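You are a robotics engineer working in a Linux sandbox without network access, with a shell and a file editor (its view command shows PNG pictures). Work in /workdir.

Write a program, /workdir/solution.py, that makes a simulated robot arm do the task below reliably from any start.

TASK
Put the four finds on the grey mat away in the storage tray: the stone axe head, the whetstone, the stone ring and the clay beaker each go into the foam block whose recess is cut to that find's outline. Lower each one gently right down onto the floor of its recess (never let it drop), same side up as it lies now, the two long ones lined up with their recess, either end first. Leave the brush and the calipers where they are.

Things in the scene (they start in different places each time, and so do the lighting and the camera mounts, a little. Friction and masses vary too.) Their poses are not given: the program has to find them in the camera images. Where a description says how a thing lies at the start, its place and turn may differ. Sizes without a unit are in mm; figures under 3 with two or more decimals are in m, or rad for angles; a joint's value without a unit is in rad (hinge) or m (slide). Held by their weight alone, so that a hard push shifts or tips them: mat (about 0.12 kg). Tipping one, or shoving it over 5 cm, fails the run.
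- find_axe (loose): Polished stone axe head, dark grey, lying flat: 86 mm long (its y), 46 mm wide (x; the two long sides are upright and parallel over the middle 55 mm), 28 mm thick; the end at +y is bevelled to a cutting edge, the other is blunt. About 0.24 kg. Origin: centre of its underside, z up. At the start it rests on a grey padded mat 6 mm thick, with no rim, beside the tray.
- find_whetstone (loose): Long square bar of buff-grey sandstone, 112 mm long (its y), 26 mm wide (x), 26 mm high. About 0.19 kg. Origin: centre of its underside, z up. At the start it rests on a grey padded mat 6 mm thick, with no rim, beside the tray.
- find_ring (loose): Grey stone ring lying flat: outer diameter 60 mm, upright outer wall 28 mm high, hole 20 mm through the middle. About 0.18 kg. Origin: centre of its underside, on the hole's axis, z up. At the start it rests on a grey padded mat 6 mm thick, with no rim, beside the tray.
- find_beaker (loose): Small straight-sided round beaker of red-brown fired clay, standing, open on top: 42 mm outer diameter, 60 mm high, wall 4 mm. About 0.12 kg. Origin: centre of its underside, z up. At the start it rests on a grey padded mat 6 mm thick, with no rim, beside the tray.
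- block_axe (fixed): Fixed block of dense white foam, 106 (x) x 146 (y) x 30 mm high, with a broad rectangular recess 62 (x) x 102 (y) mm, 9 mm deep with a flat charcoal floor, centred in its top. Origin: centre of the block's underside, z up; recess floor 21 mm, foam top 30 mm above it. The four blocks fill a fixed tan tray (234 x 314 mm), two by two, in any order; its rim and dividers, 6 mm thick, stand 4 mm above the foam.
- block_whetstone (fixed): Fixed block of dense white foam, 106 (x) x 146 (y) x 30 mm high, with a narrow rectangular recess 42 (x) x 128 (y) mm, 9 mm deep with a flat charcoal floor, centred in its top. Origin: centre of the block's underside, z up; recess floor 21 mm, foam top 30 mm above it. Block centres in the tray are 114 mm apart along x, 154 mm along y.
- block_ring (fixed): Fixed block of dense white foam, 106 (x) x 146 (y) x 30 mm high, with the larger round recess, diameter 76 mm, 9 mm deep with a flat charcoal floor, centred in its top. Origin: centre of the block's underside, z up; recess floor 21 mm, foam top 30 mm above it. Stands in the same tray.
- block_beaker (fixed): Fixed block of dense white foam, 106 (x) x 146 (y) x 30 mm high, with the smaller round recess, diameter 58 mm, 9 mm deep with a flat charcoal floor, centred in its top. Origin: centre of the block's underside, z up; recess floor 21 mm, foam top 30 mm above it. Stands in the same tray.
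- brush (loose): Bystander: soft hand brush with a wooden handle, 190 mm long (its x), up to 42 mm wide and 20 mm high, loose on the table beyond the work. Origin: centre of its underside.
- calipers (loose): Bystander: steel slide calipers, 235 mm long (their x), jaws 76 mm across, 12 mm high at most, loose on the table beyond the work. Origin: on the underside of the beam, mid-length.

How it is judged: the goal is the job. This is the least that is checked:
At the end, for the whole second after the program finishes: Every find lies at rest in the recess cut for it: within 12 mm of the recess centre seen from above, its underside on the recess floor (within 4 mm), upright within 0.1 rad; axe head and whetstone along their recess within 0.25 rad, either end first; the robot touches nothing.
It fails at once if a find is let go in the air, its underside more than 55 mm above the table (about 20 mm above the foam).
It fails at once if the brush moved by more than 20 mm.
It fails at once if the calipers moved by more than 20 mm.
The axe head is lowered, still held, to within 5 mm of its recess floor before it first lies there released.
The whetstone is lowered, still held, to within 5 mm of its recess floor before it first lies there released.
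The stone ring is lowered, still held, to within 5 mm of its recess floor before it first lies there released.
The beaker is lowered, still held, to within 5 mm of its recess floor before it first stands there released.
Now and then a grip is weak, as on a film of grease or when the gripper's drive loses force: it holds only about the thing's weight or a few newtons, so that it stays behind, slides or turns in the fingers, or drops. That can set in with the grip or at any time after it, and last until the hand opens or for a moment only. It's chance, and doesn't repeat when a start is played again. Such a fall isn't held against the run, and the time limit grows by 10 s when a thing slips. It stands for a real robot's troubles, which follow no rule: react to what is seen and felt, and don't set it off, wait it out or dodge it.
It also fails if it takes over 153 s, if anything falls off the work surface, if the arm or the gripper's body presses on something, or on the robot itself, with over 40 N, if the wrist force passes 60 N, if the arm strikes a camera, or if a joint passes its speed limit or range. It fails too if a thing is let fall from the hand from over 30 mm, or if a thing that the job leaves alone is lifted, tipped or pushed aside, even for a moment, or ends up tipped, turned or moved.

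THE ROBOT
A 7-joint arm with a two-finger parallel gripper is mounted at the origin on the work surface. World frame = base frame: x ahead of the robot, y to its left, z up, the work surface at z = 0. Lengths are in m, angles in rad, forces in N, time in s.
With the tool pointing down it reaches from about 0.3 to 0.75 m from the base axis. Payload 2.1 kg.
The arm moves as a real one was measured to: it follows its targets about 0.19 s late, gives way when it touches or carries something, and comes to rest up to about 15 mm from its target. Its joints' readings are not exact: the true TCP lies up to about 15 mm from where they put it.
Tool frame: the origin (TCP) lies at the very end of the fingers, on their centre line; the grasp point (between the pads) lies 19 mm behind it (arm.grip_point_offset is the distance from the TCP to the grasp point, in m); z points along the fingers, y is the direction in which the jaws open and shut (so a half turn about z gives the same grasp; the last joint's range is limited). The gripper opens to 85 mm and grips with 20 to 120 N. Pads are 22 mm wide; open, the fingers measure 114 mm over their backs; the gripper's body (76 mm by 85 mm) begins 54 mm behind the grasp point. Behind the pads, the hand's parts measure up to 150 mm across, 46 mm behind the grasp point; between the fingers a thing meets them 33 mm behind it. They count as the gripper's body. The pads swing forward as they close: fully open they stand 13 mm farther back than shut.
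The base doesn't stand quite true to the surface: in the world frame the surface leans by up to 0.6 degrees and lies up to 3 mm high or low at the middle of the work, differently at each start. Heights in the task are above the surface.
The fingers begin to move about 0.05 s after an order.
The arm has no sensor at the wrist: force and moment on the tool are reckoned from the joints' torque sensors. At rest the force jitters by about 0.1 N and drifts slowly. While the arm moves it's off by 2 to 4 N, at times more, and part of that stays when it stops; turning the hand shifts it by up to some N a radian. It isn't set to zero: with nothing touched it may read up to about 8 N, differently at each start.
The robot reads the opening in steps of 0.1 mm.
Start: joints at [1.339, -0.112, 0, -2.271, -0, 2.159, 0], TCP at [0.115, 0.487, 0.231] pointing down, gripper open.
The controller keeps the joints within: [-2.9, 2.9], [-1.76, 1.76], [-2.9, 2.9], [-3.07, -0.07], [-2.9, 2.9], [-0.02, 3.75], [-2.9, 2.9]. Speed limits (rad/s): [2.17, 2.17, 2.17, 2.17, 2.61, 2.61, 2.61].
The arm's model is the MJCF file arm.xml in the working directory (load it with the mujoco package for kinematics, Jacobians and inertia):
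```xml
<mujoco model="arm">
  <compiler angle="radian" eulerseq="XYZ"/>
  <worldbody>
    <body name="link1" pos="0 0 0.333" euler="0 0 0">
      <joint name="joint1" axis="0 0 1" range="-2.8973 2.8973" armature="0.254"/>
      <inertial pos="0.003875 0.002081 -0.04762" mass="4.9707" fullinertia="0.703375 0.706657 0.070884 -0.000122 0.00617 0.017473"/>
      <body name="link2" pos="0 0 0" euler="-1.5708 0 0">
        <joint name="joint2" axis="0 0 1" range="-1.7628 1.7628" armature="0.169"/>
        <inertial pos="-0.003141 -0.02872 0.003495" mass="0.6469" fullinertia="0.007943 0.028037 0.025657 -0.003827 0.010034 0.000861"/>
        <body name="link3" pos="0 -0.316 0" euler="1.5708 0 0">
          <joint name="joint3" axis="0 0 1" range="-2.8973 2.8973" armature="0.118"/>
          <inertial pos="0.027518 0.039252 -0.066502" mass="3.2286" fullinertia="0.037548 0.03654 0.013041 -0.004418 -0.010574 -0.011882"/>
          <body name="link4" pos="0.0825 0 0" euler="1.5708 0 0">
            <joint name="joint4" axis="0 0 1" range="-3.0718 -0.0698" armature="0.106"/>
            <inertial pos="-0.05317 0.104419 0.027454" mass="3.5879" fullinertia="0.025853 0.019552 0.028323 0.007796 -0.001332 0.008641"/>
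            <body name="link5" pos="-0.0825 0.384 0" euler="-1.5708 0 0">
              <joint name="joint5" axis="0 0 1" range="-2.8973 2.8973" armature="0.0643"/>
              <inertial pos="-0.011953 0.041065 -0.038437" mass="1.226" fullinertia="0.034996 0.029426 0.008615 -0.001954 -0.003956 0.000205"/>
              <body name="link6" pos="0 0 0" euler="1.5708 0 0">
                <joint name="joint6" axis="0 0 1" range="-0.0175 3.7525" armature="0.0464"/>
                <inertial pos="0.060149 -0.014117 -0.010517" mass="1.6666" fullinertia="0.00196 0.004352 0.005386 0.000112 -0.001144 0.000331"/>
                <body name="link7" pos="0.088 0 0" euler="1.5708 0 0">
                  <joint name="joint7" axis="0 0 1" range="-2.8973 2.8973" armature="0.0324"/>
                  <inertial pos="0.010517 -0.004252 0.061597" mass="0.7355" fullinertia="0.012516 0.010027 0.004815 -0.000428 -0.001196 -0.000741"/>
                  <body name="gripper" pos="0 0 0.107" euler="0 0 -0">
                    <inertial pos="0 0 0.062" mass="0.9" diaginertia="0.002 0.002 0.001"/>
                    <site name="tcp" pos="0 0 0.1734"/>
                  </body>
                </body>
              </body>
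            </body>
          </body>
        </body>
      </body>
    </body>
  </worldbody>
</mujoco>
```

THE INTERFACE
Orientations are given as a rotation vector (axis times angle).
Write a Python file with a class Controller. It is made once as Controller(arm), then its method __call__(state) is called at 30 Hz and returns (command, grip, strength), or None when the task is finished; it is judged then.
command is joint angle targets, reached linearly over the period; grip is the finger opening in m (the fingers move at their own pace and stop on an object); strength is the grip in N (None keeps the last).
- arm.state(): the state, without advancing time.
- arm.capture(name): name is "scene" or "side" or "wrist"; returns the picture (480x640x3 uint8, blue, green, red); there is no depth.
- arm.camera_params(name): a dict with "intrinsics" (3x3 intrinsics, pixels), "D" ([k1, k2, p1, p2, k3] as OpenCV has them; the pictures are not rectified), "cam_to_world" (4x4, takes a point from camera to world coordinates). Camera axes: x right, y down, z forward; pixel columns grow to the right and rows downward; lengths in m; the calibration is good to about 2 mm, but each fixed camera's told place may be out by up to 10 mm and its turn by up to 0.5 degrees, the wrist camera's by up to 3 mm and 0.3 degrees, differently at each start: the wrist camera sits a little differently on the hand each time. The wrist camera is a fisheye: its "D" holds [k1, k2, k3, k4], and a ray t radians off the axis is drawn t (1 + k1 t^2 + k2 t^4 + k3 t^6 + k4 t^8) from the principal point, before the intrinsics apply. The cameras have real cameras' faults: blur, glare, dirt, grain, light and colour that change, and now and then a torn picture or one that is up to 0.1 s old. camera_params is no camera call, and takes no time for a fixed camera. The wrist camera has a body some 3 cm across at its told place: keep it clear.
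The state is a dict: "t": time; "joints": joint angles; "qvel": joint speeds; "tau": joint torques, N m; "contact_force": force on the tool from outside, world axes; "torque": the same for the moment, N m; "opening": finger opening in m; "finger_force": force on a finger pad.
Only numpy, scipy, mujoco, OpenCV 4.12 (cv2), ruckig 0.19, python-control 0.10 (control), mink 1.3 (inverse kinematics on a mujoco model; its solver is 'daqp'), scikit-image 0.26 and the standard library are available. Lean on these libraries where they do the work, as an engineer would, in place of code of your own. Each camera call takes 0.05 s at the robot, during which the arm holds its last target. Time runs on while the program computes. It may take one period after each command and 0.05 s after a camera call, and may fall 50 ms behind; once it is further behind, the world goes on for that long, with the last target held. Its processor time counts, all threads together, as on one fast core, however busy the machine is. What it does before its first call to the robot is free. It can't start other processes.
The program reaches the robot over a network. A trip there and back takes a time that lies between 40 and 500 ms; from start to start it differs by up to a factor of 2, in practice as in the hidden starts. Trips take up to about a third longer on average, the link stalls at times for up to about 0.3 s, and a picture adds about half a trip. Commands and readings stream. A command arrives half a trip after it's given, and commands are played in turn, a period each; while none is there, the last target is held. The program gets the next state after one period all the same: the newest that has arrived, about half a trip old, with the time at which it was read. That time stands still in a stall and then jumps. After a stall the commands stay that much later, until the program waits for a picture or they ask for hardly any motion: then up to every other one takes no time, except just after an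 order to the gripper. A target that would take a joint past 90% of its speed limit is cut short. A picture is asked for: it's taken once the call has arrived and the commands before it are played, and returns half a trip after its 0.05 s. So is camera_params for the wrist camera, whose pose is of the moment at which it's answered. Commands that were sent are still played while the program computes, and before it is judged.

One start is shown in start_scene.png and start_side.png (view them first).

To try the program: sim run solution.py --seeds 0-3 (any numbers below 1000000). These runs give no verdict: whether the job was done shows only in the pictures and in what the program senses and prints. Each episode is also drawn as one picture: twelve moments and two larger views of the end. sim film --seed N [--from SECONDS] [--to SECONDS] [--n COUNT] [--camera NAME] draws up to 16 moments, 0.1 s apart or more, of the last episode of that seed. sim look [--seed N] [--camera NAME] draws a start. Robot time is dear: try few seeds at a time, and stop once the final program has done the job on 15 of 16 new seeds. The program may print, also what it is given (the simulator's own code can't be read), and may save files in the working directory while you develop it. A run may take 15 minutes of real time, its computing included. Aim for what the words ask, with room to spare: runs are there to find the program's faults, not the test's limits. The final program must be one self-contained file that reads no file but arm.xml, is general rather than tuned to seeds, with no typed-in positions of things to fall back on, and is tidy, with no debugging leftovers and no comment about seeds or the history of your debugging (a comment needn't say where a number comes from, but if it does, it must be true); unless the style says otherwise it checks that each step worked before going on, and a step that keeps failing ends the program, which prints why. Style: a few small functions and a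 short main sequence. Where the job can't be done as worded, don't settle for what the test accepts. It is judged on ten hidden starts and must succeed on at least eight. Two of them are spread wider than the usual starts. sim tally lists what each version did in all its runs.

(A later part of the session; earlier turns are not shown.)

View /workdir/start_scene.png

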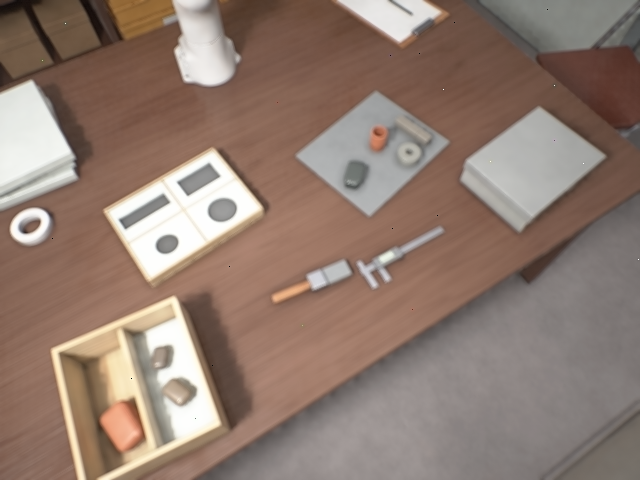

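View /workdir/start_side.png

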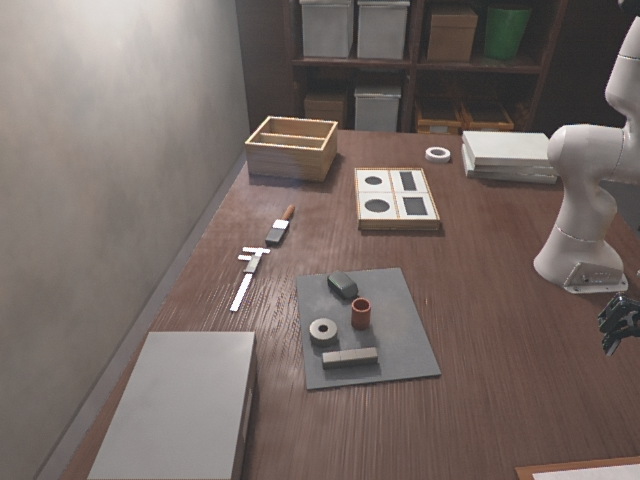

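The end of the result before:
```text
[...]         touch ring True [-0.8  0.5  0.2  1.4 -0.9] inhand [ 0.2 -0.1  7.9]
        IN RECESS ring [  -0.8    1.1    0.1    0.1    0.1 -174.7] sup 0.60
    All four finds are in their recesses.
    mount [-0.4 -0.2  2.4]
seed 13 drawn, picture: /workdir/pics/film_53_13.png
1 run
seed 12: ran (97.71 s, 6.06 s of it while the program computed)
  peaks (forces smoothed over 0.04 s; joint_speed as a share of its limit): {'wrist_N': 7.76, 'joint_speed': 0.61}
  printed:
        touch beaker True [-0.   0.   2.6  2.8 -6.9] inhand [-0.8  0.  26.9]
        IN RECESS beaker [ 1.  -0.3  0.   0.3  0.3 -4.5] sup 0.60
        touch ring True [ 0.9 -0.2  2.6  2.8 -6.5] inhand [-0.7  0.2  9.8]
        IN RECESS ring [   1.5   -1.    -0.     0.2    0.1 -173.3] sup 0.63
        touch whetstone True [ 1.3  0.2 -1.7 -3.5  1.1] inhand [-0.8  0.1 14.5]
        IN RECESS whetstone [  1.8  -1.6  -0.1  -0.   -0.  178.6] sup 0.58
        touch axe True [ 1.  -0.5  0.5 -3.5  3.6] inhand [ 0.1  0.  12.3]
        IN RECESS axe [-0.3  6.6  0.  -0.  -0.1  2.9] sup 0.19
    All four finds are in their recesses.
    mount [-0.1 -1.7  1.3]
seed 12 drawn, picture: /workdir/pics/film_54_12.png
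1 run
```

```bash
cd /workdir && cat -n solution.py | sed -n 1,470p
```

```bash
cd /workdir && cat -n solution.py | sed -n 470,900p
```

```text
     1	"""Put the four finds away in the storage tray.
     2	
     3	The fixed cameras only aim the wrist camera. That camera then measures each find and recess from
     4	close by, relative to the hand, by fitting edge models, so that the arm's own errors cancel.
     5	Motions are generators that yield one command per period.
     6	"""
     7	import contextlib
     8	import itertools
     9	from collections import namedtuple
    10	
    11	import cv2
    12	import mink
    13	import mujoco
    14	import numpy as np
    15	from scipy.optimize import linear_sum_assignment, linprog
    16	from scipy.spatial import ConvexHull
    17	from scipy.spatial.distance import cdist
    18	from scipy.spatial.transform import Rotation
    19	from skimage.feature import peak_local_max
    20	
    21	cv2.setNumThreads(1)
    22	
    23	MM, DT = 1e-3, 1 / 30
    24	UP = np.array([0.0, 0.0, 1.0])
    25	DOWN = np.diag([1.0, -1.0, -1.0, 1.0])      # turns an upright frame into a tool frame
    26	OPEN = 85 * MM
    27	STRENGTH, FIRM, LIGHT = 50, 35, 20          # a pad force under FIRM is a weak grip
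    28	TRAVEL = 0.12                               # height of the empty hand on its way
    29	MAT_TOP, FLOOR, FOAM_TOP, RIM_TOP = 6 * MM, 21 * MM, 30 * MM, 34 * MM
    30	CLEARANCE = 8 * MM                          # between a find and the wall of its recess
    31	CELLS = np.array([[-57, -77, 0], [57, -77, 0], [-57, 77, 0], [57, 77, 0]]) * MM
    32	
    33	# The arm as identified from its motion: servo stiffness in joint and flange space,
    34	# and each joint's dry friction and steady torque error.
    35	JOINT_STIFFNESS = np.diag([40, 30, 50, 25, 35, 25, 10])
    36	FLANGE_STIFFNESS = np.diag([360, 360, 360, 12, 12, 12])
    37	FRICTION = np.array([0.82, 1.17, 0.72, 0.66, 0.75, 0.73, 0.27])
    38	BIAS = np.array([-0.14, -1.0, 0, 0.77, 0.07, 0.05, -0.08])
    39	
    40	# How far a first guess may be off: x, y, z and the turns about those axes.
    41	ON_GROUND = (.02, .02, .0003, .001, .001, .2)
    42	ON_AN_EDGE = (.02, .02, .002, .3, .3, .01)
    43	IN_JAWS = (.0015, .0002, .0005, .003, .003, .02)
    44	SEEN_FROM_AFAR = (.01, .01, .01, .005, .005, .06)
    45	SEEN_BEFORE = (.005, .005, .002, .003, .003, .008)
    46	
    47	
    48	class Setback(Exception):
    49	    """A step did not work."""
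    50	
    51	
    52	def require(condition, reason):
    53	    if not condition:
    54	        raise Setback(reason)
    55	
    56	
    57	# ---------------------------------------------------------------- poses (4x4 matrices)
    58	
    59	def pose(position, yaw=0.0):
    60	    matrix = np.eye(4)
    61	    matrix[:2, :2] = [[np.cos(yaw), -np.sin(yaw)], [np.sin(yaw), np.cos(yaw)]]
    62	    matrix[:3, 3] = position
    63	    return matrix
    64	
    65	
    66	def apply(matrix, points):
    67	    return points @ matrix[:3, :3].T + matrix[:3, 3]
    68	
    69	
    70	def relative(frame, matrix):
    71	    return np.linalg.solve(frame, matrix)
    72	
    73	
    74	def nudged(matrix, step):
    75	    """Shift a pose by step[:3] and turn it about its own origin by step[3:]."""
    76	    result = pose(matrix[:3, 3] + step[:3])
    77	    result[:3, :3] = cv2.Rodrigues(step[3:])[0] @ matrix[:3, :3]
    78	    return result
    79	
    80	
    81	def step_between(start, goal):
    82	    turn = Rotation.from_matrix(goal[:3, :3] @ start[:3, :3].T)
    83	    return np.r_[goal[:3, 3] - start[:3, 3], turn.as_rotvec()]
    84	
    85	
    86	def raised(matrix, height):
    87	    return pose(UP * height) @ matrix
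    88	
    89	
    90	def yaw_of(matrix):
    91	    return np.arctan2(matrix[1, 0], matrix[0, 0])
    92	
    93	
    94	def unit(vectors):
    95	    return vectors / (np.linalg.norm(vectors, axis=-1, keepdims=True) + 1e-12)
    96	
    97	
    98	def bearing_of(matrix):
    99	    return np.arctan2(matrix[1, 3], matrix[0, 3])
   100	
   101	
   102	def unwound_yaw(matrix, period=2 * np.pi):
   103	    """A pose's yaw, give or take whole periods, as near as can be to its bearing from the base."""
   104	    return np.unwrap([bearing_of(matrix), yaw_of(matrix)], period=period)[1]
   105	
   106	
   107	def hand_over(frame, back, height):
   108	    """A downward tool pose above a frame, lined up with it and drawn back towards the base."""
   109	    return pose(frame[:3, 3], unwound_yaw(frame, np.pi)) @ pose([-back, 0, height]) @ DOWN
   110	
   111	
   112	# ---------------------------------------------------------------- edge models
   113	# A model is an array of edge samples: (point, tangent, normal of one face, normal of the other).
   114	# A sample shows when just one of its two faces looks at the camera.
   115	
   116	def rectangle(x, y):
   117	    return np.array([[-x, -y, 0], [x, -y, 0], [x, y, 0], [-x, y, 0]]) * MM / 2
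   118	
   119	
   120	def circle(diameter):
   121	    angle = np.linspace(0, 2 * np.pi, 32, endpoint=False)
   122	    return np.c_[np.cos(angle), np.sin(angle), 0 * angle] * diameter * MM / 2
   123	
   124	
   125	def prism(polygon, height):
   126	    return np.vstack([polygon, polygon + UP * height * MM])
   127	
   128	
   129	def sides(polygon):
   130	    return zip(polygon, np.roll(polygon, -1, axis=0))
   131	
   132	
   133	def edge(a, b, face=UP, other=-UP, spacing=3 * MM):
   134	    count = max(1, round(np.linalg.norm(b - a) / spacing))
   135	    return [(a + (b - a) * (i + 0.5) / count, unit(b - a), face, other) for i in range(count)]
   136	
   137	
   138	def solid(corners, mouth=()):
   139	    """Creases and possible silhouette edges of a convex body, and the rim of a hole in its top."""
   140	    hull, edges = ConvexHull(corners), [edge(a, b) for a, b in sides(mouth)]
   141	    for i, neighbours in enumerate(hull.neighbors):
   142	        for j in neighbours[neighbours > i]:
   143	            a, b = corners[np.intersect1d(hull.simplices[i], hull.simplices[j])]
   144	            face, other = sorted(hull.equations[[i, j], :3], key=lambda normal: -normal[2])
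   145	            if face @ other < 0.999:
   146	                crease = face @ other < 0.8 and face[2] > 0.5
   147	                edges.append(edge(a, b, face, 0 * UP if crease else other))
   148	    return np.vstack(edges)
   149	
   150	
   151	def pocket(polygon, bottom=FLOOR, top=FOAM_TOP):
   152	    """The visible border of a pocket's floor: the foot of the far wall, the lip of the near one."""
   153	    return np.vstack([edge(a + UP * z, b + UP * z, face, np.cross(UP, unit(b - a)), 6 * MM)
   154	                      for a, b in sides(polygon) for z, face in ((top, UP), (bottom, -UP))])
   155	
   156	
   157	def in_cells(models):
   158	    return np.vstack([model + np.outer([1, 0, 0, 0], cell) for model, cell in zip(models, CELLS)])
   159	
   160	
   161	AXE_HALF = np.array([[16, -43, 0], [16, -43, 20], [23, -29.5, 0], [23, -29.5, 27],
   162	                     [23, 25, 0], [23, 21.5, 27], [19.5, 36, 9], [11, 42.5, 9]]) * MM
   163	
   164	# size: width, length, height; hold: height of the finger tips above the underside;
   165	# yaws: the turns that look different; tint: its colour as weights of blue, green and red;
   166	# proof: the share of its edges that a picture must confirm.
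   167	Find = namedtuple("Find", "model recess size mass hold yaws tint proof")
   168	FINDS = {
   169	    "beaker": Find(solid(prism(circle(42), 60), circle(34) + UP * 60 * MM), pocket(circle(58)),
   170	                   (.042, .042, .060), 0.12, 28 * MM, [0.0], (0, -1, 1), 0.3),
   171	    "ring": Find(solid(prism(circle(60), 28), circle(20) + UP * 28 * MM), pocket(circle(76)),
   172	                 (.060, .060, .028), 0.18, 13 * MM, [0.0], (-3, 3, 0), 0.36),
   173	    "whetstone": Find(solid(prism(rectangle(26, 112), 26)), pocket(rectangle(42, 128)),
   174	                      (.026, .112, .026), 0.19, 13 * MM, np.radians(range(0, 180, 5)), (-3, 3, 0), 0.28),
   175	    "axe": Find(solid(np.vstack([AXE_HALF, AXE_HALF * [-1, 1, 1]])), pocket(rectangle(62, 102)),
   176	                (.046, .086, .028), 0.24, 13 * MM, np.radians(range(0, 360, 9)), (-1, 3, -2), 0.22),
   177	}
   178	FRAME = in_cells([pocket(rectangle(108, 148), FOAM_TOP, RIM_TOP)[::2]] * 4)
   179	ANY_TRAY = np.vstack([FRAME] + [in_cells([find.recess] * 4) for find in FINDS.values()])
   180	MAT = np.vstack([edge(a, b) for a, b in sides(rectangle(270, 330) + UP * MAT_TOP)])
   181	RIM = np.vstack([edge(a, b) for a, b in sides(rectangle(234, 314) + UP * RIM_TOP)])
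   182	PAD_OUTLINE = np.array([[-9.7, 48, -13], [-9.7, 42.7, -13], [10, 42.7, -13], [10.5, 42.7, -33]]) * MM
   183	OPEN_PADS = np.vstack([edge(a, b, spacing=MM) for side in (-1, 1)
   184	                       for a, b in itertools.pairwise(PAD_OUTLINE * [1, side, 1])])
   185	
   186	
   187	def recesses(order):
   188	    return in_cells([FINDS[name].recess for name in order])
   189	
   190	
   191	def body(name, at):
   192	    return apply(at, FINDS[name].model[:, 0])
   193	
   194	
   195	def is_round(name):
   196	    return len(FINDS[name].yaws) == 1
   197	
   198	
   199	def within_outline(name, points, margin):
   200	    half = np.array(FINDS[name].size[:2]) / 2 + margin
   201	    return np.linalg.norm(points[:, :2] / half, 2 if is_round(name) else np.inf, axis=1) < 1
   202	
   203	
   204	def within_border(model, points, margin=0.0):
   205	    return np.all(abs(points[..., :2]) < model[:, 0, :2].max(0) + margin, axis=-1)
   206	
   207	
   208	def border(name, margin):
   209	    """Points at a find's top, as many on each side: inside its top face or, for margin > 0, around it all."""
   210	    points, ring = FINDS[name].model[:, 0], circle(2000)
   211	    top = points[:, 2].max()
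   212	    if margin < 0:
   213	        points = points[points[:, 2] > top - 0.1 * MM]
   214	    ring /= np.linalg.norm(ring, 2 if is_round(name) else 6, axis=1, keepdims=True)
   215	    return np.r_[(points.min(0) + points.max(0))[:2] / 2, top] + ring * (np.ptp(points, axis=0) / 2 + margin)
   216	
   217	
   218	def pad_setback(opening):
   219	    """How far the finger tips stand behind the TCP, as they swing on their links."""
   220	    return 0.057 - np.sqrt(0.057 ** 2 - (opening / 2 - 0.006) ** 2)
   221	
   222	
   223	def hand_parts(opening):
   224	    """Convex bodies in the tool frame that cover the hand in the wrist picture."""
   225	    y, z = opening / MM / 2 - 1.5, 2 - pad_setback(opening) / MM
   226	    pad = [(13, y, y + 10, z), (13, y, y + 22, z - 40)]
   227	    links = [(14, y + 1, y + 24, z - 38), (16, y + 1, y + 30, z - 48), (16, 14, 66, -88)]
   228	    palm = [(18, 0, 24, -80), (18, 0, 24, -90)]
   229	    return [np.array([(sx * x, sy * y, z) for x, *ys, z in part for y in ys for sx in (-1, 1)]) * MM
   230	            for part in (pad, links, palm) for sy in (-1, 1)]
   231	
   232	
   233	# ---------------------------------------------------------------- seeing
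   234	
   235	class View:
   236	    """One picture, levelled for exposure and haze, with its camera."""
   237	
   238	    def __init__(self, picture, params):
   239	        self.K, self.D, self.camera = (np.array(params[k]) for k in ("intrinsics", "D", "cam_to_world"))
   240	        smooth = cv2.GaussianBlur(np.float32(picture), (0, 0), 1.0)
   241	        black, white = np.percentile(smooth[::4, ::4], [1, 97])
   242	        self.dim = white < 70
   243	        self.image = np.float32(np.sqrt(np.maximum(smooth - black, 0) / (white - black + 1) + 0.04))
   244	        self.channels = cv2.transform(self.image, np.array([[.3, .4, .3], [-2, 1, 1], [0, -1, 1]]))
   245	        self.slopes = gradients(self.channels)
   246	        lit = self.channels[::4, ::4, 0] >= self.channels[..., 0].mean()
   247	        self.noise = max(0.006, 1.5 * np.median(np.linalg.norm(self.slopes[0][::4, ::4][lit], axis=1)))
   248	        self.clear = np.zeros(picture.shape[:2], np.float32)
   249	        self.clear[6:-6, 6:-6] = 1
   250	
   251	    def project(self, points):
   252	        local = ((points - self.camera[:3, 3]) @ self.camera[:3, :3]).reshape(-1, 1, 3)
   253	        flat = np.clip(local[..., :2] / np.maximum(local[..., 2:], MM), -0.9, 0.9)
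   254	        if len(self.D) == 4:
   255	            pixels = cv2.fisheye.distortPoints(flat, self.K, self.D)
   256	        else:
   257	            pixels = cv2.projectPoints(cv2.convertPointsToHomogeneous(flat), 0 * UP, 0 * UP, self.K, self.D)[0]
   258	        return pixels.reshape(*points.shape[:-1], 2)
   259	
   260	    def hide(self, corners):
   261	        cv2.fillConvexPoly(self.clear, cv2.convexHull(np.int32(self.project(corners))), 0)
   262	
   263	    def hide_edges(self, model, at):
   264	        strokes = model[:, :1] + model[:, 1:2] * np.array([[-6 * MM], [6 * MM]])
   265	        cv2.polylines(self.clear, np.int32(self.project(apply(at, strokes[self.facing(model, at)]))), False, 0, 4)
   266	
   267	    def facing(self, model, at):
   268	        eye = relative(at, self.camera)[:3, 3] - model[:, 0]
   269	        faces = np.einsum("nfk,nk->nf", model[:, 2:], eye) > 0
   270	        return faces[:, 0] != faces[:, 1]
   271	
   272	
   273	def gradients(image):
   274	    return [cv2.Sobel(image, -1, dx, 1 - dx, scale=1 / 8) for dx in (1, 0)]
   275	
   276	
   277	def sample(image, pixels):
   278	    return cv2.remap(image, np.float32(pixels), None, cv2.INTER_LINEAR)
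   279	
   280	
   281	def edge_field(view, grid):
   282	    """Edges as seen on a level grid, each as the cosine and sine of twice its direction."""
   283	    pixels = view.project(grid)
   284	    gx, gy = gradients(cv2.GaussianBlur(sample(view.channels, pixels), (0, 0), 0.7))
   285	    weight = cv2.erode(sample(view.clear, pixels), None) / ((gx * gx + gy * gy).sum(2) + (2 * view.noise) ** 2)
   286	    field = np.float32(np.dstack([(gy * gy - gx * gx).sum(2), -2 * (gx * gy).sum(2)]) * weight[..., None])
   287	    return field - cv2.blur(field, (15, 15))
   288	
   289	
   290	def search(view, model, centre, span, step, yaws, count):
   291	    """The best few level poses of a model within span of centre, by template matching."""
   292	    half = int(np.linalg.norm(model[:, 0, :2], axis=1).max() / step) + 2
   293	    x, y = (np.arange(-n, n + 1) * step for n in np.broadcast_to(span, 2) // step + half)
   294	    grid = np.dstack([*np.meshgrid(x, y), np.zeros((len(y), len(x)))]) + centre
   295	    model = model[abs(model[:, 1, 2]) < 0.8]
   296	    levels = model[:, 0, 2].min(), model[:, 0, 2].max()
   297	    field = np.dstack([edge_field(view, grid + UP * z) for z in levels])
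   298	    upper = model[:, 0, 2] > np.mean(levels)
   299	    scores = []
   300	    for yaw in yaws:
   301	        column, row = np.rint(apply(pose(0, yaw), model[:, 0])[:, :2].T / step).astype(int) + half
   302	        angle = 2 * (np.arctan2(model[:, 1, 1], model[:, 1, 0]) + yaw)
   303	        template = np.zeros((2 * half + 1, 2 * half + 1, 4), np.float32)
   304	        for k, part in enumerate((np.cos(angle), np.sin(angle))):
   305	            np.add.at(template, (row, column, 2 * upper + k), part * (1 + upper))
   306	        scores.append(cv2.matchTemplate(field, template, cv2.TM_CCORR))
   307	    spots = peak_local_max(np.array(scores), min_distance=2, threshold_rel=0.2, num_peaks=count, exclude_border=False)
   308	    return [pose(grid[i + half, j + half], yaws[k]) for k, i, j in spots] or [pose(centre)]
   309	
   310	
   311	def edge_offsets(view, model, at, reach):
   312	    """Look for the picture's edge across each sample that faces the camera. Returns the points,
   313	    their pixels and normals, the edges' offsets and strengths, and which samples are in sight."""
   314	    points, tangents = model[view.facing(model, at), :2].swapaxes(0, 1)
   315	    pixels = view.project(apply(at, points))
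   316	    along = unit(view.project(apply(at, points + MM * tangents)) - pixels)
   317	    normals = along[:, ::-1] * [1, -1]
   318	    steps = np.arange(-int(2 * reach) - 2, int(2 * reach) + 3)
   319	    line = pixels[:, None] + steps[:, None] * normals[:, None]
   320	    gx, gy = (np.mean([sample(g, line + s * along[:, None]) for s in (-2, 0, 2)], axis=0) for g in view.slopes)
   321	    slope, skew = (np.linalg.norm(gx * d[:, :1, None] + gy * d[:, 1:, None], axis=2) for d in (normals, along))
   322	    left, middle, right = slope[:, :-2], slope[:, 1:-1], slope[:, 2:]
   323	    offsets = steps[1:-1] + np.clip((right - left) / (2 * abs(2 * middle - left - right) + 1e-9), -.5, .5)
   324	    clear = sample(view.clear, line)[:, 1:-1] > 0.99
   325	    strength = middle ** 2 / (middle ** 2 + 8 * skew[:, 1:-1] ** 2 + (1.5 * view.noise) ** 2)
   326	    strength *= (middle > np.maximum(left, right)) * clear * (0.6 + 0.4 * np.tanh(middle / 0.04))
   327	    best = np.arange(len(points)), np.argmax(strength * np.exp(-0.5 * (offsets / reach) ** 2), axis=1)
   328	    return points, pixels, normals, offsets[best], strength[best], clear[:, len(steps) // 2 - 1]
   329	
   330	
   331	def support(view, model, at, least_seen=0.85):
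   332	    """Share of the model's edges that the picture confirms; a long line counts for less."""
   333	    _, pixels, normals, offsets, strength, seen = edge_offsets(view, model, at, 2)
   334	    apart = normals @ pixels.T - np.sum(normals * pixels, axis=1, keepdims=True)
   335	    weight = (1 + np.sum((abs(normals @ normals.T) > 0.99) & (abs(apart) < 4), axis=1)) ** -0.5
   336	    confirmed = seen * strength * np.exp(-0.5 * (offsets / 1.8) ** 2)
   337	    return weight @ confirmed / max(weight @ seen, least_seen * weight.sum())
   338	
   339	
   340	def refine(view, model, start, spread, reaches=(5, 4, 3, 2, 1.5, 1.5), axes=np.eye(3)):
   341	    """Fit a pose to the picture's edges by robust least squares, narrowing the reach each round."""
   342	    step, axes = np.zeros(6), np.kron(np.eye(2), axes)
   343	    prior = axes @ np.diag(np.power(spread, -2)) @ axes.T
   344	    for reach in reaches:
   345	        points, pixels, normals, offsets, strength, _ = edge_offsets(view, model, nudged(start, step), reach)
   346	        moved = view.project(np.array([apply(nudged(start, step + d), points) for d in np.eye(6) * MM]))
   347	        jacobian = np.einsum("dnk,nk->nd", moved - pixels, normals) / MM
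   348	        wanted = offsets + jacobian @ step
   349	        for _ in range(4):
   350	            weighted = jacobian.T * 0.3 * strength / (1 + ((wanted - jacobian @ step) / (0.6 * reach)) ** 2)
   351	            step = np.linalg.solve(weighted @ jacobian + prior, weighted @ wanted)
   352	    return nudged(start, step)
   353	
   354	
   355	def colours(view, at, points):
   356	    return sample(view.image, view.project(apply(at, points[None])))[0]
   357	
   358	
   359	def top_colour(view, name, at):
   360	    return np.median(colours(view, at, border(name, -4 * MM)), axis=0)
   361	
   362	
   363	def tint(view, name, at, grey):
   364	    """How clearly a find's top shows its own colour against a neutral one, from -1 to 1."""
   365	    return np.tanh(20 * (unit(top_colour(view, name, at)) - unit(grey)) @ FINDS[name].tint)
   366	
   367	
   368	def fill(view, name, at):
   369	    """How well the colour of a find's top reaches its outline on all sides and ends there, up to 1."""
   370	    colour, beyond = top_colour(view, name, at), border(name, 3 * MM)
   371	    rings = border(name, -3.5 * MM), beyond, beyond * [1, 1, 0]
   372	    inside, *outside = (1 / (1 + np.sum((colours(view, at, r) - colour) ** 2, axis=1) / 0.07 ** 2) for r in rings)
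   373	    return np.mean(inside - 0.7 * np.minimum(*outside))
   374	
   375	
   376	def search_workspace(view, model):
   377	    """The best few poses of a large thing on the table within the arm's reach."""
   378	    spots = search(view, model, [0.48, 0, 0], (0.28, 0.6), 6 * MM, np.radians(range(0, 180, 5)), 40)
   379	    return [at for at in spots if np.linalg.norm(at[:2, 3]) < 0.75][:4]
   380	
   381	
   382	def find_tray_and_mat(views):
   383	    """Rough poses of the tray and the mat, and the order of the blocks, from the fixed cameras."""
   384	    trays, mats = [], []
   385	    for view in views:
   386	        for at in search_workspace(view, ANY_TRAY):
   387	            at = refine(view, ANY_TRAY, at, ON_GROUND, (3, 2))
   388	            match = [[support(view, find.recess, at @ pose(cell)) for find in FINDS.values()] for cell in CELLS]
   389	            order = [list(FINDS)[i] for i in linear_sum_assignment(match, maximize=True)[1]]
   390	            at = refine(view, recesses(order), at, ON_GROUND)
   391	            trays.append((support(view, recesses(order), at), at, order))
   392	        for at in search_workspace(view, MAT):
   393	            at = refine(view, MAT, at, ON_GROUND)
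   394	            mats.append((support(view, MAT, at), at))
   395	    score, tray, order = max(trays, key=lambda fit: fit[0], default=(0, None, None))
   396	    require(score > 0.4, "cannot see the tray")
   397	    mats = [(score, at) for score, at in mats if np.linalg.norm((at - tray)[:2, 3]) > 0.2]
   398	    score, mat = max(mats, key=lambda fit: fit[0], default=(0, None))
   399	    require(score > 0.35, "cannot see the mat")
   400	    return tray, order, mat
   401	
   402	
   403	# ---------------------------------------------------------------- what lies where
   404	
   405	def grasp_on(name, at, near):
   406	    """The tool pose that grips a find across its width, turned as nearly as may be like near."""
   407	    find, yaw = FINDS[name], yaw_of(relative(at, near))
   408	    height = find.hold - pad_setback(find.size[0])
   409	    return at @ pose(UP * height, yaw if is_round(name) else np.copysign(np.pi / 2, yaw)) @ DOWN
   410	
   411	
   412	def surprise(name, error):
   413	    """How much an error in a find's expected pose counts, from 0 to 1."""
   414	    turned = 0 if is_round(name) else (error[1, 0] / 0.13) ** 2 + 0.3 * (error[0, 0] < 0)
   415	    return min(1, np.sum((error[:2, 3] / (12 * MM)) ** 2) + turned)
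   416	
   417	
   418	class Scene:
   419	    """The poses of the tray, the mat and the finds as last measured."""
   420	
   421	    def __init__(self, tray, order, mat):
   422	        self.tray, self.order, self.mat, self.places = tray, order, mat, {}
   423	        self.tray_model = np.vstack([FRAME, recesses(order)])
   424	
   425	    def recess(self, name):
   426	        return self.tray @ pose(CELLS[self.order.index(name)] + UP * FLOOR)
   427	
   428	    def on_tray(self, at, margin=0.0):
   429	        return within_border(RIM, relative(self.tray, at)[:3, 3], margin)
   430	
   431	    def others(self, name):
   432	        return [body(other, at) for other, at in self.places.items() if other != name]
   433	
   434	    def ground(self, points):
   435	        """Height of the table, the mat or the tray under each point."""
   436	        in_tray, in_mat = (apply(np.linalg.inv(frame), points) for frame in (self.tray, self.mat))
   437	        relief = np.full(len(points), RIM_TOP)
   438	        for name, cell in zip(self.order, CELLS):
   439	            relief[np.all(abs(in_tray - cell)[:, :2] < [.054, .074], axis=1)] = FOAM_TOP
   440	            relief[within_outline(name, in_tray - cell, CLEARANCE)] = FLOOR
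   441	        return points[:, 2] + np.where(within_border(RIM, in_tray), relief - in_tray[:, 2],
   442	                                       MAT_TOP * within_border(MAT, in_mat) - in_mat[:, 2])
   443	
   444	    def resting(self, name, at, eye):
   445	        """The pose in which a find lies on the ground with its top on the same line of sight."""
   446	        grid = np.mgrid[-57:58:3, -57:58:3, :1].reshape(3, -1).T * MM
   447	        points = grid[within_outline(name, grid, -MM)]
   448	        *slope, height = linprog(UP, -(points + UP), -self.ground(apply(at, points)), bounds=(-0.6, 0.6)).x
   449	        lying = pose(UP * height, yaw_of(at)) @ nudged(np.eye(4), np.array([0, 0, 0, slope[1], -slope[0], 0]))
   450	        seen, top = (apply(frame, UP * FINDS[name].size[2]) for frame in (at, lying))
   451	        return pose(eye + (seen - eye) * (top - eye)[2] / (seen - eye)[2] - top) @ lying
   452	
   453	    def grey(self, view):
   454	        """The colour that the mat, or the tray's foam, has in a view."""
   455	        grid = np.mgrid[-100:101:10, -140:141:10, :1].reshape(3, -1).T * MM
   456	        pixels = view.project(np.array([apply(self.mat, grid), apply(self.tray, grid + UP * FOAM_TOP)]))
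   457	        colours = sample(view.image, pixels)[sample(view.clear, pixels) > 0]
   458	        return np.percentile(colours, 60, axis=0) if len(colours) > 10 else np.ones(3)
   459	
   460	    def measure_tray(self, view, span=12 * MM, spread=SEEN_BEFORE):
   461	        model, yaws = self.tray_model, yaw_of(self.tray) + np.array([-.5, 0, .5]) * spread[5]
   462	        fits = [refine(view, model, guess, spread, (8, 6, 4, 3, 2, 1.5))
   463	                for guess in [self.tray] + search(view, model, self.tray[:3, 3], span, 2.5 * MM, yaws, 3)]
   464	        best = max(fits, key=lambda at: support(view, model, at))
   465	        require(support(view, model, best, 0.15) > 0.15, "cannot see the tray from the hand")
   466	        self.tray = best
   467	
   468	    def discount_ground(self, view, near):
   469	        """Hide the edges of the mat and the tray, so that they are not taken for a find's."""
   470	        if self.on_tray(near, 15 * MM):
```

```text
   470	        if self.on_tray(near, 15 * MM):
   471	            self.measure_tray(view)
   472	            view.hide_edges(np.vstack([self.tray_model, RIM]), self.tray)
   473	        view.hide_edges(MAT, refine(view, MAT, self.mat, SEEN_BEFORE, (12, 8, 5, 3, 2)))
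   474	
   475	    def measure_mat(self, view):
   476	        guess = search(view, MAT, self.mat[:3, 3], 50 * MM, 3 * MM, [yaw_of(self.mat)], 1)[0]
   477	        self.mat = refine(view, MAT, guess, SEEN_FROM_AFAR, (10, 8, 6, 4, 3, 2, 1.5))
   478	        require(support(view, MAT, self.mat) > 0.3, "cannot see the mat from the hand")
   479	
   480	    def fits(self, view, name, guesses):
   481	        """Refine guesses of a find's pose. Yields each pose with the share of its edges confirmed."""
   482	        model = FINDS[name].model
   483	        for at in guesses:
   484	            for reaches in (5, 4, 3), (3, 2, 1.5, 1.5):
   485	                at = refine(view, model, self.resting(name, at, view.camera[:3, 3]), ON_GROUND, reaches)
   486	            yield at, support(view, model, at)
   487	            if is_round(name) and self.on_tray(at):
   488	                at = refine(view, model, at, ON_AN_EDGE, (14, 12, 10, 8, 5, 3, 2, 1.5))
   489	                yield at, support(view, model, at) - 0.15
   490	
   491	    def identify(self, view, name, guesses, expected=None, trust=0.08, faint=False):
   492	        """Place a find at the guess that best fits its edges and colour, and any expected pose.
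   493	        A faint find stays at the expected pose unless it is seen elsewhere."""
   494	        grey, scored = self.grey(view), [(0, expected)] if faint else []
   495	        if expected is not None:
   496	            guesses = guesses + [expected, expected @ pose(0, np.pi)]
   497	        for at, share in self.fits(view, name, guesses):
   498	            stray = 0.5
   499	            if expected is not None:
   500	                share -= 1.5 * np.linalg.norm((at - expected)[:2, 3])
   501	                stray = surprise(name, relative(expected, at))
   502	            if share > FINDS[name].proof + 0.1 * (stray - 0.5) or (faint and stray < 0.6):
   503	                looks = 0.5 * fill(view, name, at) + 0.15 * tint(view, name, at, grey)
   504	                scored.append((share + looks - trust * stray, at))
   505	        require(scored, f"cannot see the {name} lying right side up")
   506	        self.places[name] = max(scored, key=lambda fit: fit[0])[1]
   507	
   508	    def anchor(self, view, name, expected):
   509	        """Shift the mat and the finds on it by the error that a close view of one of them reveals."""
   510	        at = refine(view, FINDS[name].model, self.places[name], (.01, .01, .002, .001, .001, .1), (3, 2, 1.5))
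   511	        shift = pose((at - expected)[:3, 3])
   512	        for other, place in self.places.items():
   513	            if not self.on_tray(place):
   514	                self.places[other] = at if other == name else shift @ place
   515	        self.mat = shift @ self.mat
   516	
   517	    def guesses(self, view, name, centre, span, count):
   518	        """Likely level poses of a find, away from the other finds."""
   519	        taken = np.reshape([points.mean(0) for points in self.others(name)], (-1, 3))
   520	        return [at for at in search(view, FINDS[name].model, centre, span, 2 * MM, FINDS[name].yaws, count)
   521	                if np.all(np.linalg.norm(taken[:, :2] - at[:2, 3], axis=1) > 35 * MM)]
   522	
   523	    def plan_grasp(self, name):
   524	        """The grasp that leaves the fingers most room among their neighbours: (merit, tool pose, opening)."""
   525	        at, width = self.places[name], FINDS[name].size[0]
   526	        obstacles = np.vstack([apply(self.tray, RIM[:, 0])] + self.others(name))
   527	        obstacles = obstacles[obstacles[:, 2] > at[2, 3] + 15 * MM, :2]
   528	        turns, options = np.radians(range(-90, 91, 15)) if is_round(name) else [0], []
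   529	        for turn, gap in itertools.product(turns, np.minimum(np.array([18, 14, 11, 8, 5]) * MM, (OPEN - width) / 2)):
   530	            hand = grasp_on(name, at, pose(0, bearing_of(at) + turn))
   531	            fingers = np.vstack([circle(26) * [1, .5, 0] + [0, side * (width / 2 + gap + 6 * MM), 0]
   532	                                 for side in (-1, 1)])
   533	            room = cdist(apply(hand, fingers)[:, :2], obstacles).min(initial=25 * MM)
   534	            options.append((min(room, gap) + 0.2 * room - 0.5 * MM * abs(turn), hand, width + 2 * gap))
   535	        return max(options, key=lambda option: option[0])
   536	
   537	    def plan_route(self, name):
   538	        """A low, short way from a find to its recess: (a point on it, height of the find's underside)."""
   539	        start, end, others = self.places[name][:2, 3], self.recess(name)[:2, 3], self.others(name)
   540	        reach = np.hypot(*FINDS[name].size[:2]) / 2 + 20 * MM
   541	        grid, routes = np.mgrid[-1:2, -1:2, :1].reshape(3, -1).T * CELLS[3], []
   542	        for via in [end, *apply(self.tray, grid)[:, :2], *apply(self.mat, 1.5 * grid)[:, :2]]:
   543	            way = np.vstack([np.linspace(start, via, 30), np.linspace(via, end, 30)])
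   544	            tops = [points[:, 2].max() for points in others if cdist(way, points[:, :2]).min() < reach]
   545	            height = max([self.tray[2, 3] + RIM_TOP, *tops]) + 20 * MM
   546	            length = np.linalg.norm(via - start) + np.linalg.norm(end - via) + 0.05 * (via is not end)
   547	            routes.append((height + 0.1 * length, via, height))
   548	        return min(routes, key=lambda route: route[0])[1:]
   549	
   550	
   551	# ---------------------------------------------------------------- the robot
   552	
   553	class Robot:
   554	    """Tool motions, with the arm's friction and sag compensated, and the wrist camera."""
   555	
   556	    def __init__(self, arm):
   557	        self.arm, self.state = arm, arm.state()
   558	        model = mujoco.MjModel.from_xml_path("arm.xml")
   559	        self.planned = mink.Configuration(model, np.array(self.state["joints"]))
   560	        self.measured = mink.Configuration(model)
   561	        self.task = mink.FrameTask("tcp", "site", position_cost=1.0, orientation_cost=0.3)
   562	        self.posture = mink.PostureTask(model, cost=[0, 0, 0.03, 0, 0, 0, 0])
   563	        self.posture.set_target_from_configuration(self.planned)
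   564	        self.target, self.trim, self.grip = self.hand(), np.zeros(6), OPEN
   565	        self.camera = arm.camera_params("wrist")
   566	        self.mount = relative(self.hand(), self.camera["cam_to_world"])
   567	        self.load, self.strength, self.least_grip = None, STRENGTH, 0
   568	
   569	    def hand(self):
   570	        self.measured.update(np.array(self.state["joints"]))
   571	        return self.measured.get_transform_frame_to_world("tcp", "site").as_matrix()
   572	
   573	    def holding(self):
   574	        return self.load is not None and self.state["opening"] > self.load.size[0] - 6 * MM
   575	
   576	    def snapshot(self):
   577	        """A wrist picture; in dim light, the mean of several."""
   578	        pictures = [self.arm.capture("wrist")]
   579	        while len(pictures) < 5 and sum(np.percentile(p[::4, ::4], 97) for p in pictures) < 45:
   580	            pictures.append(self.arm.capture("wrist"))
   581	        self.state = self.arm.state()
   582	        return View(np.mean(pictures, axis=0), {**self.camera, "cam_to_world": self.hand() @ self.mount})
   583	
   584	    def look(self):
   585	        view = self.snapshot()
   586	        for part in hand_parts(self.state["opening"]):
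   587	            view.hide(apply(self.hand(), part))
   588	        return view
   589	
   590	    def calibrate_camera(self):
   591	        """Correct the camera's place on the hand from where it sees the open finger tips."""
   592	        view = self.snapshot()
   593	        pads = refine(view, OPEN_PADS, self.hand(), (.003, .003, .002, 1e-4, 1e-4, 1e-4), (8, 6, 4, 3, 2, 1.5))
   594	        if support(view, OPEN_PADS, pads) > 0.45:
   595	            self.mount = relative(pads, view.camera)
   596	
   597	    def joint_command(self):
   598	        """Joint targets for the tool's target, led by what friction and weight will take away."""
   599	        self.task.set_target(mink.SE3.from_matrix(nudged(self.target, self.trim)))
   600	        for _ in range(2):
   601	            velocity = mink.solve_ik(self.planned, [self.task, self.posture], DT, "daqp", damping=1e-4)
   602	            self.planned.integrate_inplace(velocity, DT)
   603	        joints, jacobian = self.planned.q, self.planned.get_frame_jacobian("gripper", "body")
   604	        torque = BIAS + 0.8 * FRICTION * np.tanh((joints - self.state["joints"]) / 0.002)
   605	        torque -= jacobian[2] * 9.81 * (self.load.mass if self.load else 0)
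   606	        return joints + np.linalg.solve(JOINT_STIFFNESS + jacobian.T @ FLANGE_STIFFNESS @ jacobian, torque)
   607	
   608	    def step(self, trim_axes=0):
   609	        """Command the target for one period, integrating the error on the given axes. Returns the error."""
   610	        before = self.state["t"]
   611	        yield self.joint_command(), self.grip, self.strength
   612	        error = step_between(self.hand(), self.target)
   613	        if self.state["t"] > before:
   614	            limit = np.repeat([0.015, 0.04], 3)
   615	            self.trim = np.clip(self.trim + 1.1 * DT * error * trim_axes, -limit, limit)
   616	        require(abs(self.state["finger_force"]) >= self.least_grip, "the grip gave way")
   617	        require(self.load is None or self.holding(), "it slipped out of the fingers")
   618	        return error
   619	
   620	    def wait(self, seconds):
   621	        end = self.state["t"] + seconds
   622	        while self.state["t"] < end:
   623	            yield from self.step()
   624	
   625	    def rest(self):
   626	        """Wait until the arm stands still."""
   627	        for _ in range(15):
   628	            before = self.hand()
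   629	            yield from self.wait(0.12)
   630	            if abs(step_between(before, self.hand()) * np.repeat([1, 0.2], 3)).max() < 0.2 * MM:
   631	                return
   632	
   633	    def move(self, goal, speed=0.3):
   634	        """Go to a pose in a straight line, turning the way that keeps the wrist within its range."""
   635	        start = self.target
   636	        turn = np.r_[np.zeros(5), unwound_yaw(goal) - unwound_yaw(start)]
   637	        step = step_between(nudged(start, turn), goal)
   638	        seconds = 0.45 + max(np.linalg.norm(step[:3]), np.linalg.norm((step + turn)[3:]) / 3.6) / speed
   639	        for u in np.linspace(0, 1, int(seconds / DT))[1:]:
   640	            share = u * u * (3 - 2 * u)
   641	            self.target = nudged(nudged(start, turn * share), step * share)
   642	            yield from self.step()
   643	
   644	    def settle(self, tolerance=1.5 * MM):
   645	        """Let the arm catch up, then trim until the tool is on its target."""
   646	        yield from self.wait(0.45)
   647	        for _ in range(75):
   648	            error = yield from self.step(trim_axes=1)
   649	            if abs(error * np.repeat([1, 0.12], 3)).max() < tolerance:
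   650	                return
   651	        require(abs(error[:3]).max() < tolerance + 3 * MM, "the arm does not reach its target")
   652	
   653	    def stop_at(self, goal, speed=0.3):
   654	        yield from self.move(goal, speed)
   655	        yield from self.settle(3 * MM)
   656	        yield from self.rest()
   657	
   658	    def advance(self, travel, speed):
   659	        """Go straight on by travel, or until something pushes back and stops the tool. Returns whether it did."""
   660	        direction, readings = unit(travel), {}
   661	        for _ in range(int(np.linalg.norm(travel) / speed / DT)):
   662	            self.target = pose(direction * speed * DT) @ self.target
   663	            yield from self.step(trim_axes=np.array([1, 1, 0, 1, 1, 1]))
   664	            readings[self.state["t"]] = -direction @ self.state["contact_force"], direction @ self.hand()[:3, 3]
   665	            if len(readings) > 12:
   666	                pushes, progress = np.transpose(list(readings.values()))
   667	                stopped = progress[-1] - progress[-5] < 2 * speed * DT
   668	                if np.mean(pushes[-3:]) - np.median(pushes[:-8][:40]) > (5 if stopped else 10):
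   669	                    return True
   670	        return False
   671	
   672	    def set_down(self, goal, hover):
   673	        """Lower the load from hover above a pose until it bears. Returns how far above the pose it stopped."""
   674	        if self.target[2, 3] < goal[2, 3] + hover:
   675	            yield from self.rise_to(goal[2, 3] + hover)
   676	        yield from self.move(raised(goal, hover))
   677	        yield from self.settle()
   678	        require((yield from self.advance(-(hover + 30 * MM) * UP, 0.015)), "no floor was felt")
   679	        return self.hand()[2, 3] - goal[2, 3]
   680	
   681	    def set_fingers(self, opening):
   682	        """Move the fingers gently to an opening and wait until they stand."""
   683	        start = self.state["opening"]
   684	        for self.grip in np.linspace(start, opening, int(abs(opening - start) / 0.06 / DT) + 2):
   685	            yield from self.step()
   686	        yield from self.wait(0.2)
   687	        for _ in range(15):
   688	            before = self.state["opening"]
   689	            yield from self.wait(0.12)
   690	            gripping = opening < before and self.state["finger_force"] > 0
   691	            if abs(self.state["opening"] - (before if gripping else opening)) < 0.8 * MM:
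   692	                return
   693	
   694	    def release(self, opening):
   695	        """Take the pressure off what was set down, then let go of it."""
   696	        self.load = None
   697	        self.target = raised(self.target, self.hand()[2, 3] - self.target[2, 3])
   698	        yield from self.wait(0.2)
   699	        yield from self.set_fingers(min(opening, OPEN))
   700	        self.strength = STRENGTH
   701	
   702	    def rise_to(self, height):
   703	        yield from self.move(raised(self.target, max(0, height - self.target[2, 3])), 0.15)
   704	
   705	
   706	# ---------------------------------------------------------------- the job
   707	
   708	class Controller:
   709	    def __init__(self, arm):
   710	        self.robot = Robot(arm)
   711	        self.scene = self.in_hand = self.lost = None
   712	        self.commands = self.main()
   713	
   714	    def __call__(self, state):
   715	        self.robot.state = state
   716	        return next(self.commands, None)
   717	
   718	    def main(self):
   719	        try:
   720	            yield from self.persist("survey", self.survey)
   721	            waiting = list(FINDS)
   722	            while waiting:      # the tall beaker first, then whichever has most room around it
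   723	                name = max(waiting, key=lambda n: (n == "beaker", self.scene.plan_grasp(n)[0]))
   724	                yield from self.persist(name, lambda attempt: self.put_away(name, attempt))
   725	                waiting.remove(name)
   726	            print("All four finds are in their recesses.")
   727	        except Setback as reason:
   728	            print(f"Stopped: {reason}")
   729	
   730	    def persist(self, label, action, attempts=4):
   731	        for attempt in range(attempts):
   732	            try:
   733	                return (yield from action(attempt))
   734	            except Setback as reason:
   735	                print(f"{self.robot.state['t']:.1f} s, {label}: {reason}")
   736	                require(attempt + 1 < attempts, f"{label} failed {attempts} times, last because: {reason}")
   737	
   738	    def put_away(self, name, attempt):
   739	        try:
   740	            if attempt and self.lost:
   741	                yield from self.relocate(name)
   742	            grasp, opening = yield from self.aim(name)
   743	            yield from self.pick(name, grasp, opening)
   744	            yield from self.carry(name)
   745	            yield from self.place(name)
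   746	            yield from self.verify(name)
   747	        except Setback:
   748	            yield from self.recover(name)
   749	            raise
   750	
   751	    def survey(self, attempt):
   752	        """Find the tray and the finds, and calibrate the wrist camera against the finger tips."""
   753	        robot = self.robot
   754	        views = [View(robot.arm.capture(name), robot.arm.camera_params(name)) for name in ("scene", "side")]
   755	        scene = self.scene = Scene(*find_tray_and_mat(views))
   756	        yield from robot.stop_at(hand_over(scene.tray, 0.085, 0.22))
   757	        robot.calibrate_camera()
   758	        scene.measure_tray(robot.look(), 50 * MM, SEEN_FROM_AFAR)
   759	        yield from robot.stop_at(hand_over(scene.mat, -0.02, 0.32 + 0.03 * attempt))
   760	        view = robot.look()
   761	        scene.measure_mat(view)
   762	        view.hide_edges(MAT, scene.mat)
   763	        for name in FINDS:
   764	            guesses = [at for at in scene.guesses(view, name, apply(scene.mat, UP * MAT_TOP), 0.18, 200)
   765	                       if np.all(within_border(MAT, body(name, relative(scene.mat, at)), 12 * MM))]
   766	            scene.identify(view, name, guesses[:14])
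   767	            view.hide(body(name, scene.places[name]))
   768	
   769	    def relocate(self, name):
   770	        """Look for a find around where it was last known; it may lie on the tray, and askew."""
   771	        robot, scene = self.robot, self.scene
   772	        spot = np.r_[scene.places[name][:2, 3], scene.tray[2, 3]]
   773	        yield from robot.stop_at(hand_over(pose(spot, yaw_of(robot.target) + 0.5), -0.02, 0.2))
   774	        view = robot.look()
   775	        scene.discount_ground(view, pose(spot))
   776	        for points in scene.others(name):
   777	            view.hide(points)
   778	        guesses = [at for z in (MAT_TOP, FOAM_TOP) for span in (0.04, 0.11)
   779	                   for at in scene.guesses(view, name, spot + UP * z, span, 6)]
   780	        scene.identify(view, name, guesses, scene.places[name])
   781	
   782	    def aim(self, name):
   783	        """Measure a find from just above it. Returns the tool pose and the opening to grasp it with."""
   784	        robot, scene = self.robot, self.scene
   785	        _, grasp, opening = scene.plan_grasp(name)
   786	        yield from robot.move(raised(grasp, scene.tray[2, 3] + TRAVEL - grasp[2, 3]))
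   787	        yield from robot.stop_at(grasp @ pose(-55 * MM * UP))
   788	        view, expected = robot.look(), scene.places[name]
   789	        scene.discount_ground(view, expected)
   790	        scene.identify(view, name, scene.guesses(view, name, expected[:3, 3], 20 * MM, 10), expected)
   791	        if is_round(name) and not scene.on_tray(expected, 30 * MM):
   792	            scene.anchor(view, name, expected)
   793	        return grasp_on(name, scene.places[name], grasp), opening
   794	
   795	    def pick(self, name, grasp, opening):
   796	        robot, find = self.robot, FINDS[name]
   797	        approach = grasp[:3, 2] * (find.size[2] - find.hold + 8 * MM)
   798	        robot.grip = opening
   799	        yield from robot.move(pose(-approach) @ grasp, 0.12)
   800	        yield from robot.settle(2 * MM)
   801	        require(not (yield from robot.advance(approach, 0.03)), "the fingers met something on the way down")
   802	        robot.target = grasp
   803	        yield from robot.settle()
   804	        yield from robot.set_fingers(find.size[0] - 14 * MM)
   805	        require(abs(robot.state["opening"] - find.size[0]) < 5 * MM, "the fingers did not close on it")
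   806	        require(robot.state["finger_force"] > FIRM, "the grip is too weak to lift it")
   807	        robot.load = find
   808	        self.in_hand = relative(robot.hand(), self.scene.places[name])
   809	        self.in_hand[1, 3] = 0      # the jaws have centred it
   810	
   811	    def hand_for(self, name):
   812	        """The tool pose that sets the held find on the floor of its recess."""
   813	        recess, hand = self.scene.recess(name), self.robot.target
   814	        yaws = [yaw_of(hand @ self.in_hand)] if is_round(name) else yaw_of(recess) + np.array([0, np.pi])
   815	        options = [pose(recess[:3, 3], yaw) @ np.linalg.inv(self.in_hand) for yaw in yaws]
   816	        return max(options, key=lambda option: option[:3, 0] @ (hand[:3, 0] + unit(recess[:3, 3])))
   817	
   818	    def carry(self, name):
   819	        """Lift a find, see how it sits in the fingers, and bring it low over its recess."""
   820	        robot, scene = self.robot, self.scene
   821	        via, height = scene.plan_route(name)
   822	        robot.least_grip = FIRM
   823	        yield from robot.stop_at(raised(robot.target, height - scene.places[name][2, 3]), 0.1)
   824	        robot.least_grip = 0
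   825	        view, hand = robot.look(), robot.hand()
   826	        held = refine(view, FINDS[name].model, hand @ self.in_hand, IN_JAWS, axes=hand[:3, :3])
   827	        self.in_hand = relative(hand, held)
   828	        goal, recess = self.hand_for(name), scene.recess(name)
   829	        above = raised(goal, height - recess[2, 3])
   830	        if np.linalg.norm(via - recess[:2, 3]) > 10 * MM:
   831	            yield from robot.move(pose([*(via - recess[:2, 3]), 0]) @ above, 0.22)
   832	        yield from robot.move(above, 0.22)
   833	        yield from robot.stop_at(raised(goal, 28 * MM), 0.1)
   834	
   835	    def place(self, name):
   836	        """Line the find up with its recess, both seen in one picture, and lower it onto the floor."""
   837	        robot, scene = self.robot, self.scene
   838	        view = robot.look()
   839	        for points in [body(name, robot.hand() @ self.in_hand)] + scene.others(name):
   840	            view.hide(points)
   841	        scene.measure_tray(view)
   842	        goal = self.hand_for(name)
   843	        # If it stops high, feel for the floor either way along the pads; if it is no deeper there,
   844	        # the find has slid down in the fingers and was on the floor already.
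   845	        height = 8 * MM
   846	        for shift in np.array([0, 9, -9, 0]) * MM:
   847	            height = yield from robot.set_down(goal @ pose([shift, 0, 0]), height + 8 * MM)
   848	            if height < 5.5 * MM:
   849	                break
   850	        require(height < FINDS[name].size[2] - FINDS[name].hold, "it does not go down into its recess")
   851	        if height > 3 * MM:     # a light grip lets a find that has turned in the fingers settle flat
   852	            robot.strength = LIGHT
   853	            yield from robot.wait(0.6)
   854	        scene.places[name] = robot.hand() @ self.in_hand
   855	        yield from robot.release(FINDS[name].size[0] + 18 * MM)
   856	
   857	    def verify(self, name):
   858	        robot, scene = self.robot, self.scene
   859	        yield from robot.rise_to(scene.tray[2, 3] + TRAVEL)
   860	        robot.grip = OPEN
   861	        yield from robot.wait(0.5)
   862	        yield from robot.rest()
   863	        view = robot.look()
   864	        scene.discount_ground(view, scene.tray)
   865	        guesses = scene.guesses(view, name, scene.recess(name)[:3, 3], 20 * MM, 3)
   866	        faint = view.dim and name != "beaker"       # in dim light a stone shows on foam, hardly on charcoal
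   867	        scene.identify(view, name, guesses, scene.places[name], 0.18, faint)
   868	        lying = relative(scene.recess(name), scene.places[name])
   869	        lined_up = is_round(name) or abs(lying[1, 0]) < 0.2
   870	        require(np.linalg.norm(lying[:2, 3]) < CLEARANCE and lined_up, "it does not lie in its recess")
   871	
   872	    def recover(self, name):
   873	        """After a setback, set down what is still held, free the hand and draw back."""
   874	        robot = self.robot
   875	        robot.least_grip = 0
   876	        if robot.holding():
   877	            with contextlib.suppress(Setback):
   878	                robot.target = robot.hand()
   879	                yield from robot.wait(0.5)
   880	                yield from robot.rest()
   881	                yield from robot.advance(-0.15 * UP, 0.03)
   882	        if robot.load:
   883	            self.scene.places[name] = robot.hand() @ self.in_hand
   884	        self.lost = robot.state["finger_force"] < 2
   885	        yield from robot.release(max(robot.grip, robot.state["opening"] + 14 * MM))
   886	        yield from robot.rise_to(self.scene.tray[2, 3] + TRAVEL)
   887	        robot.grip = OPEN
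```

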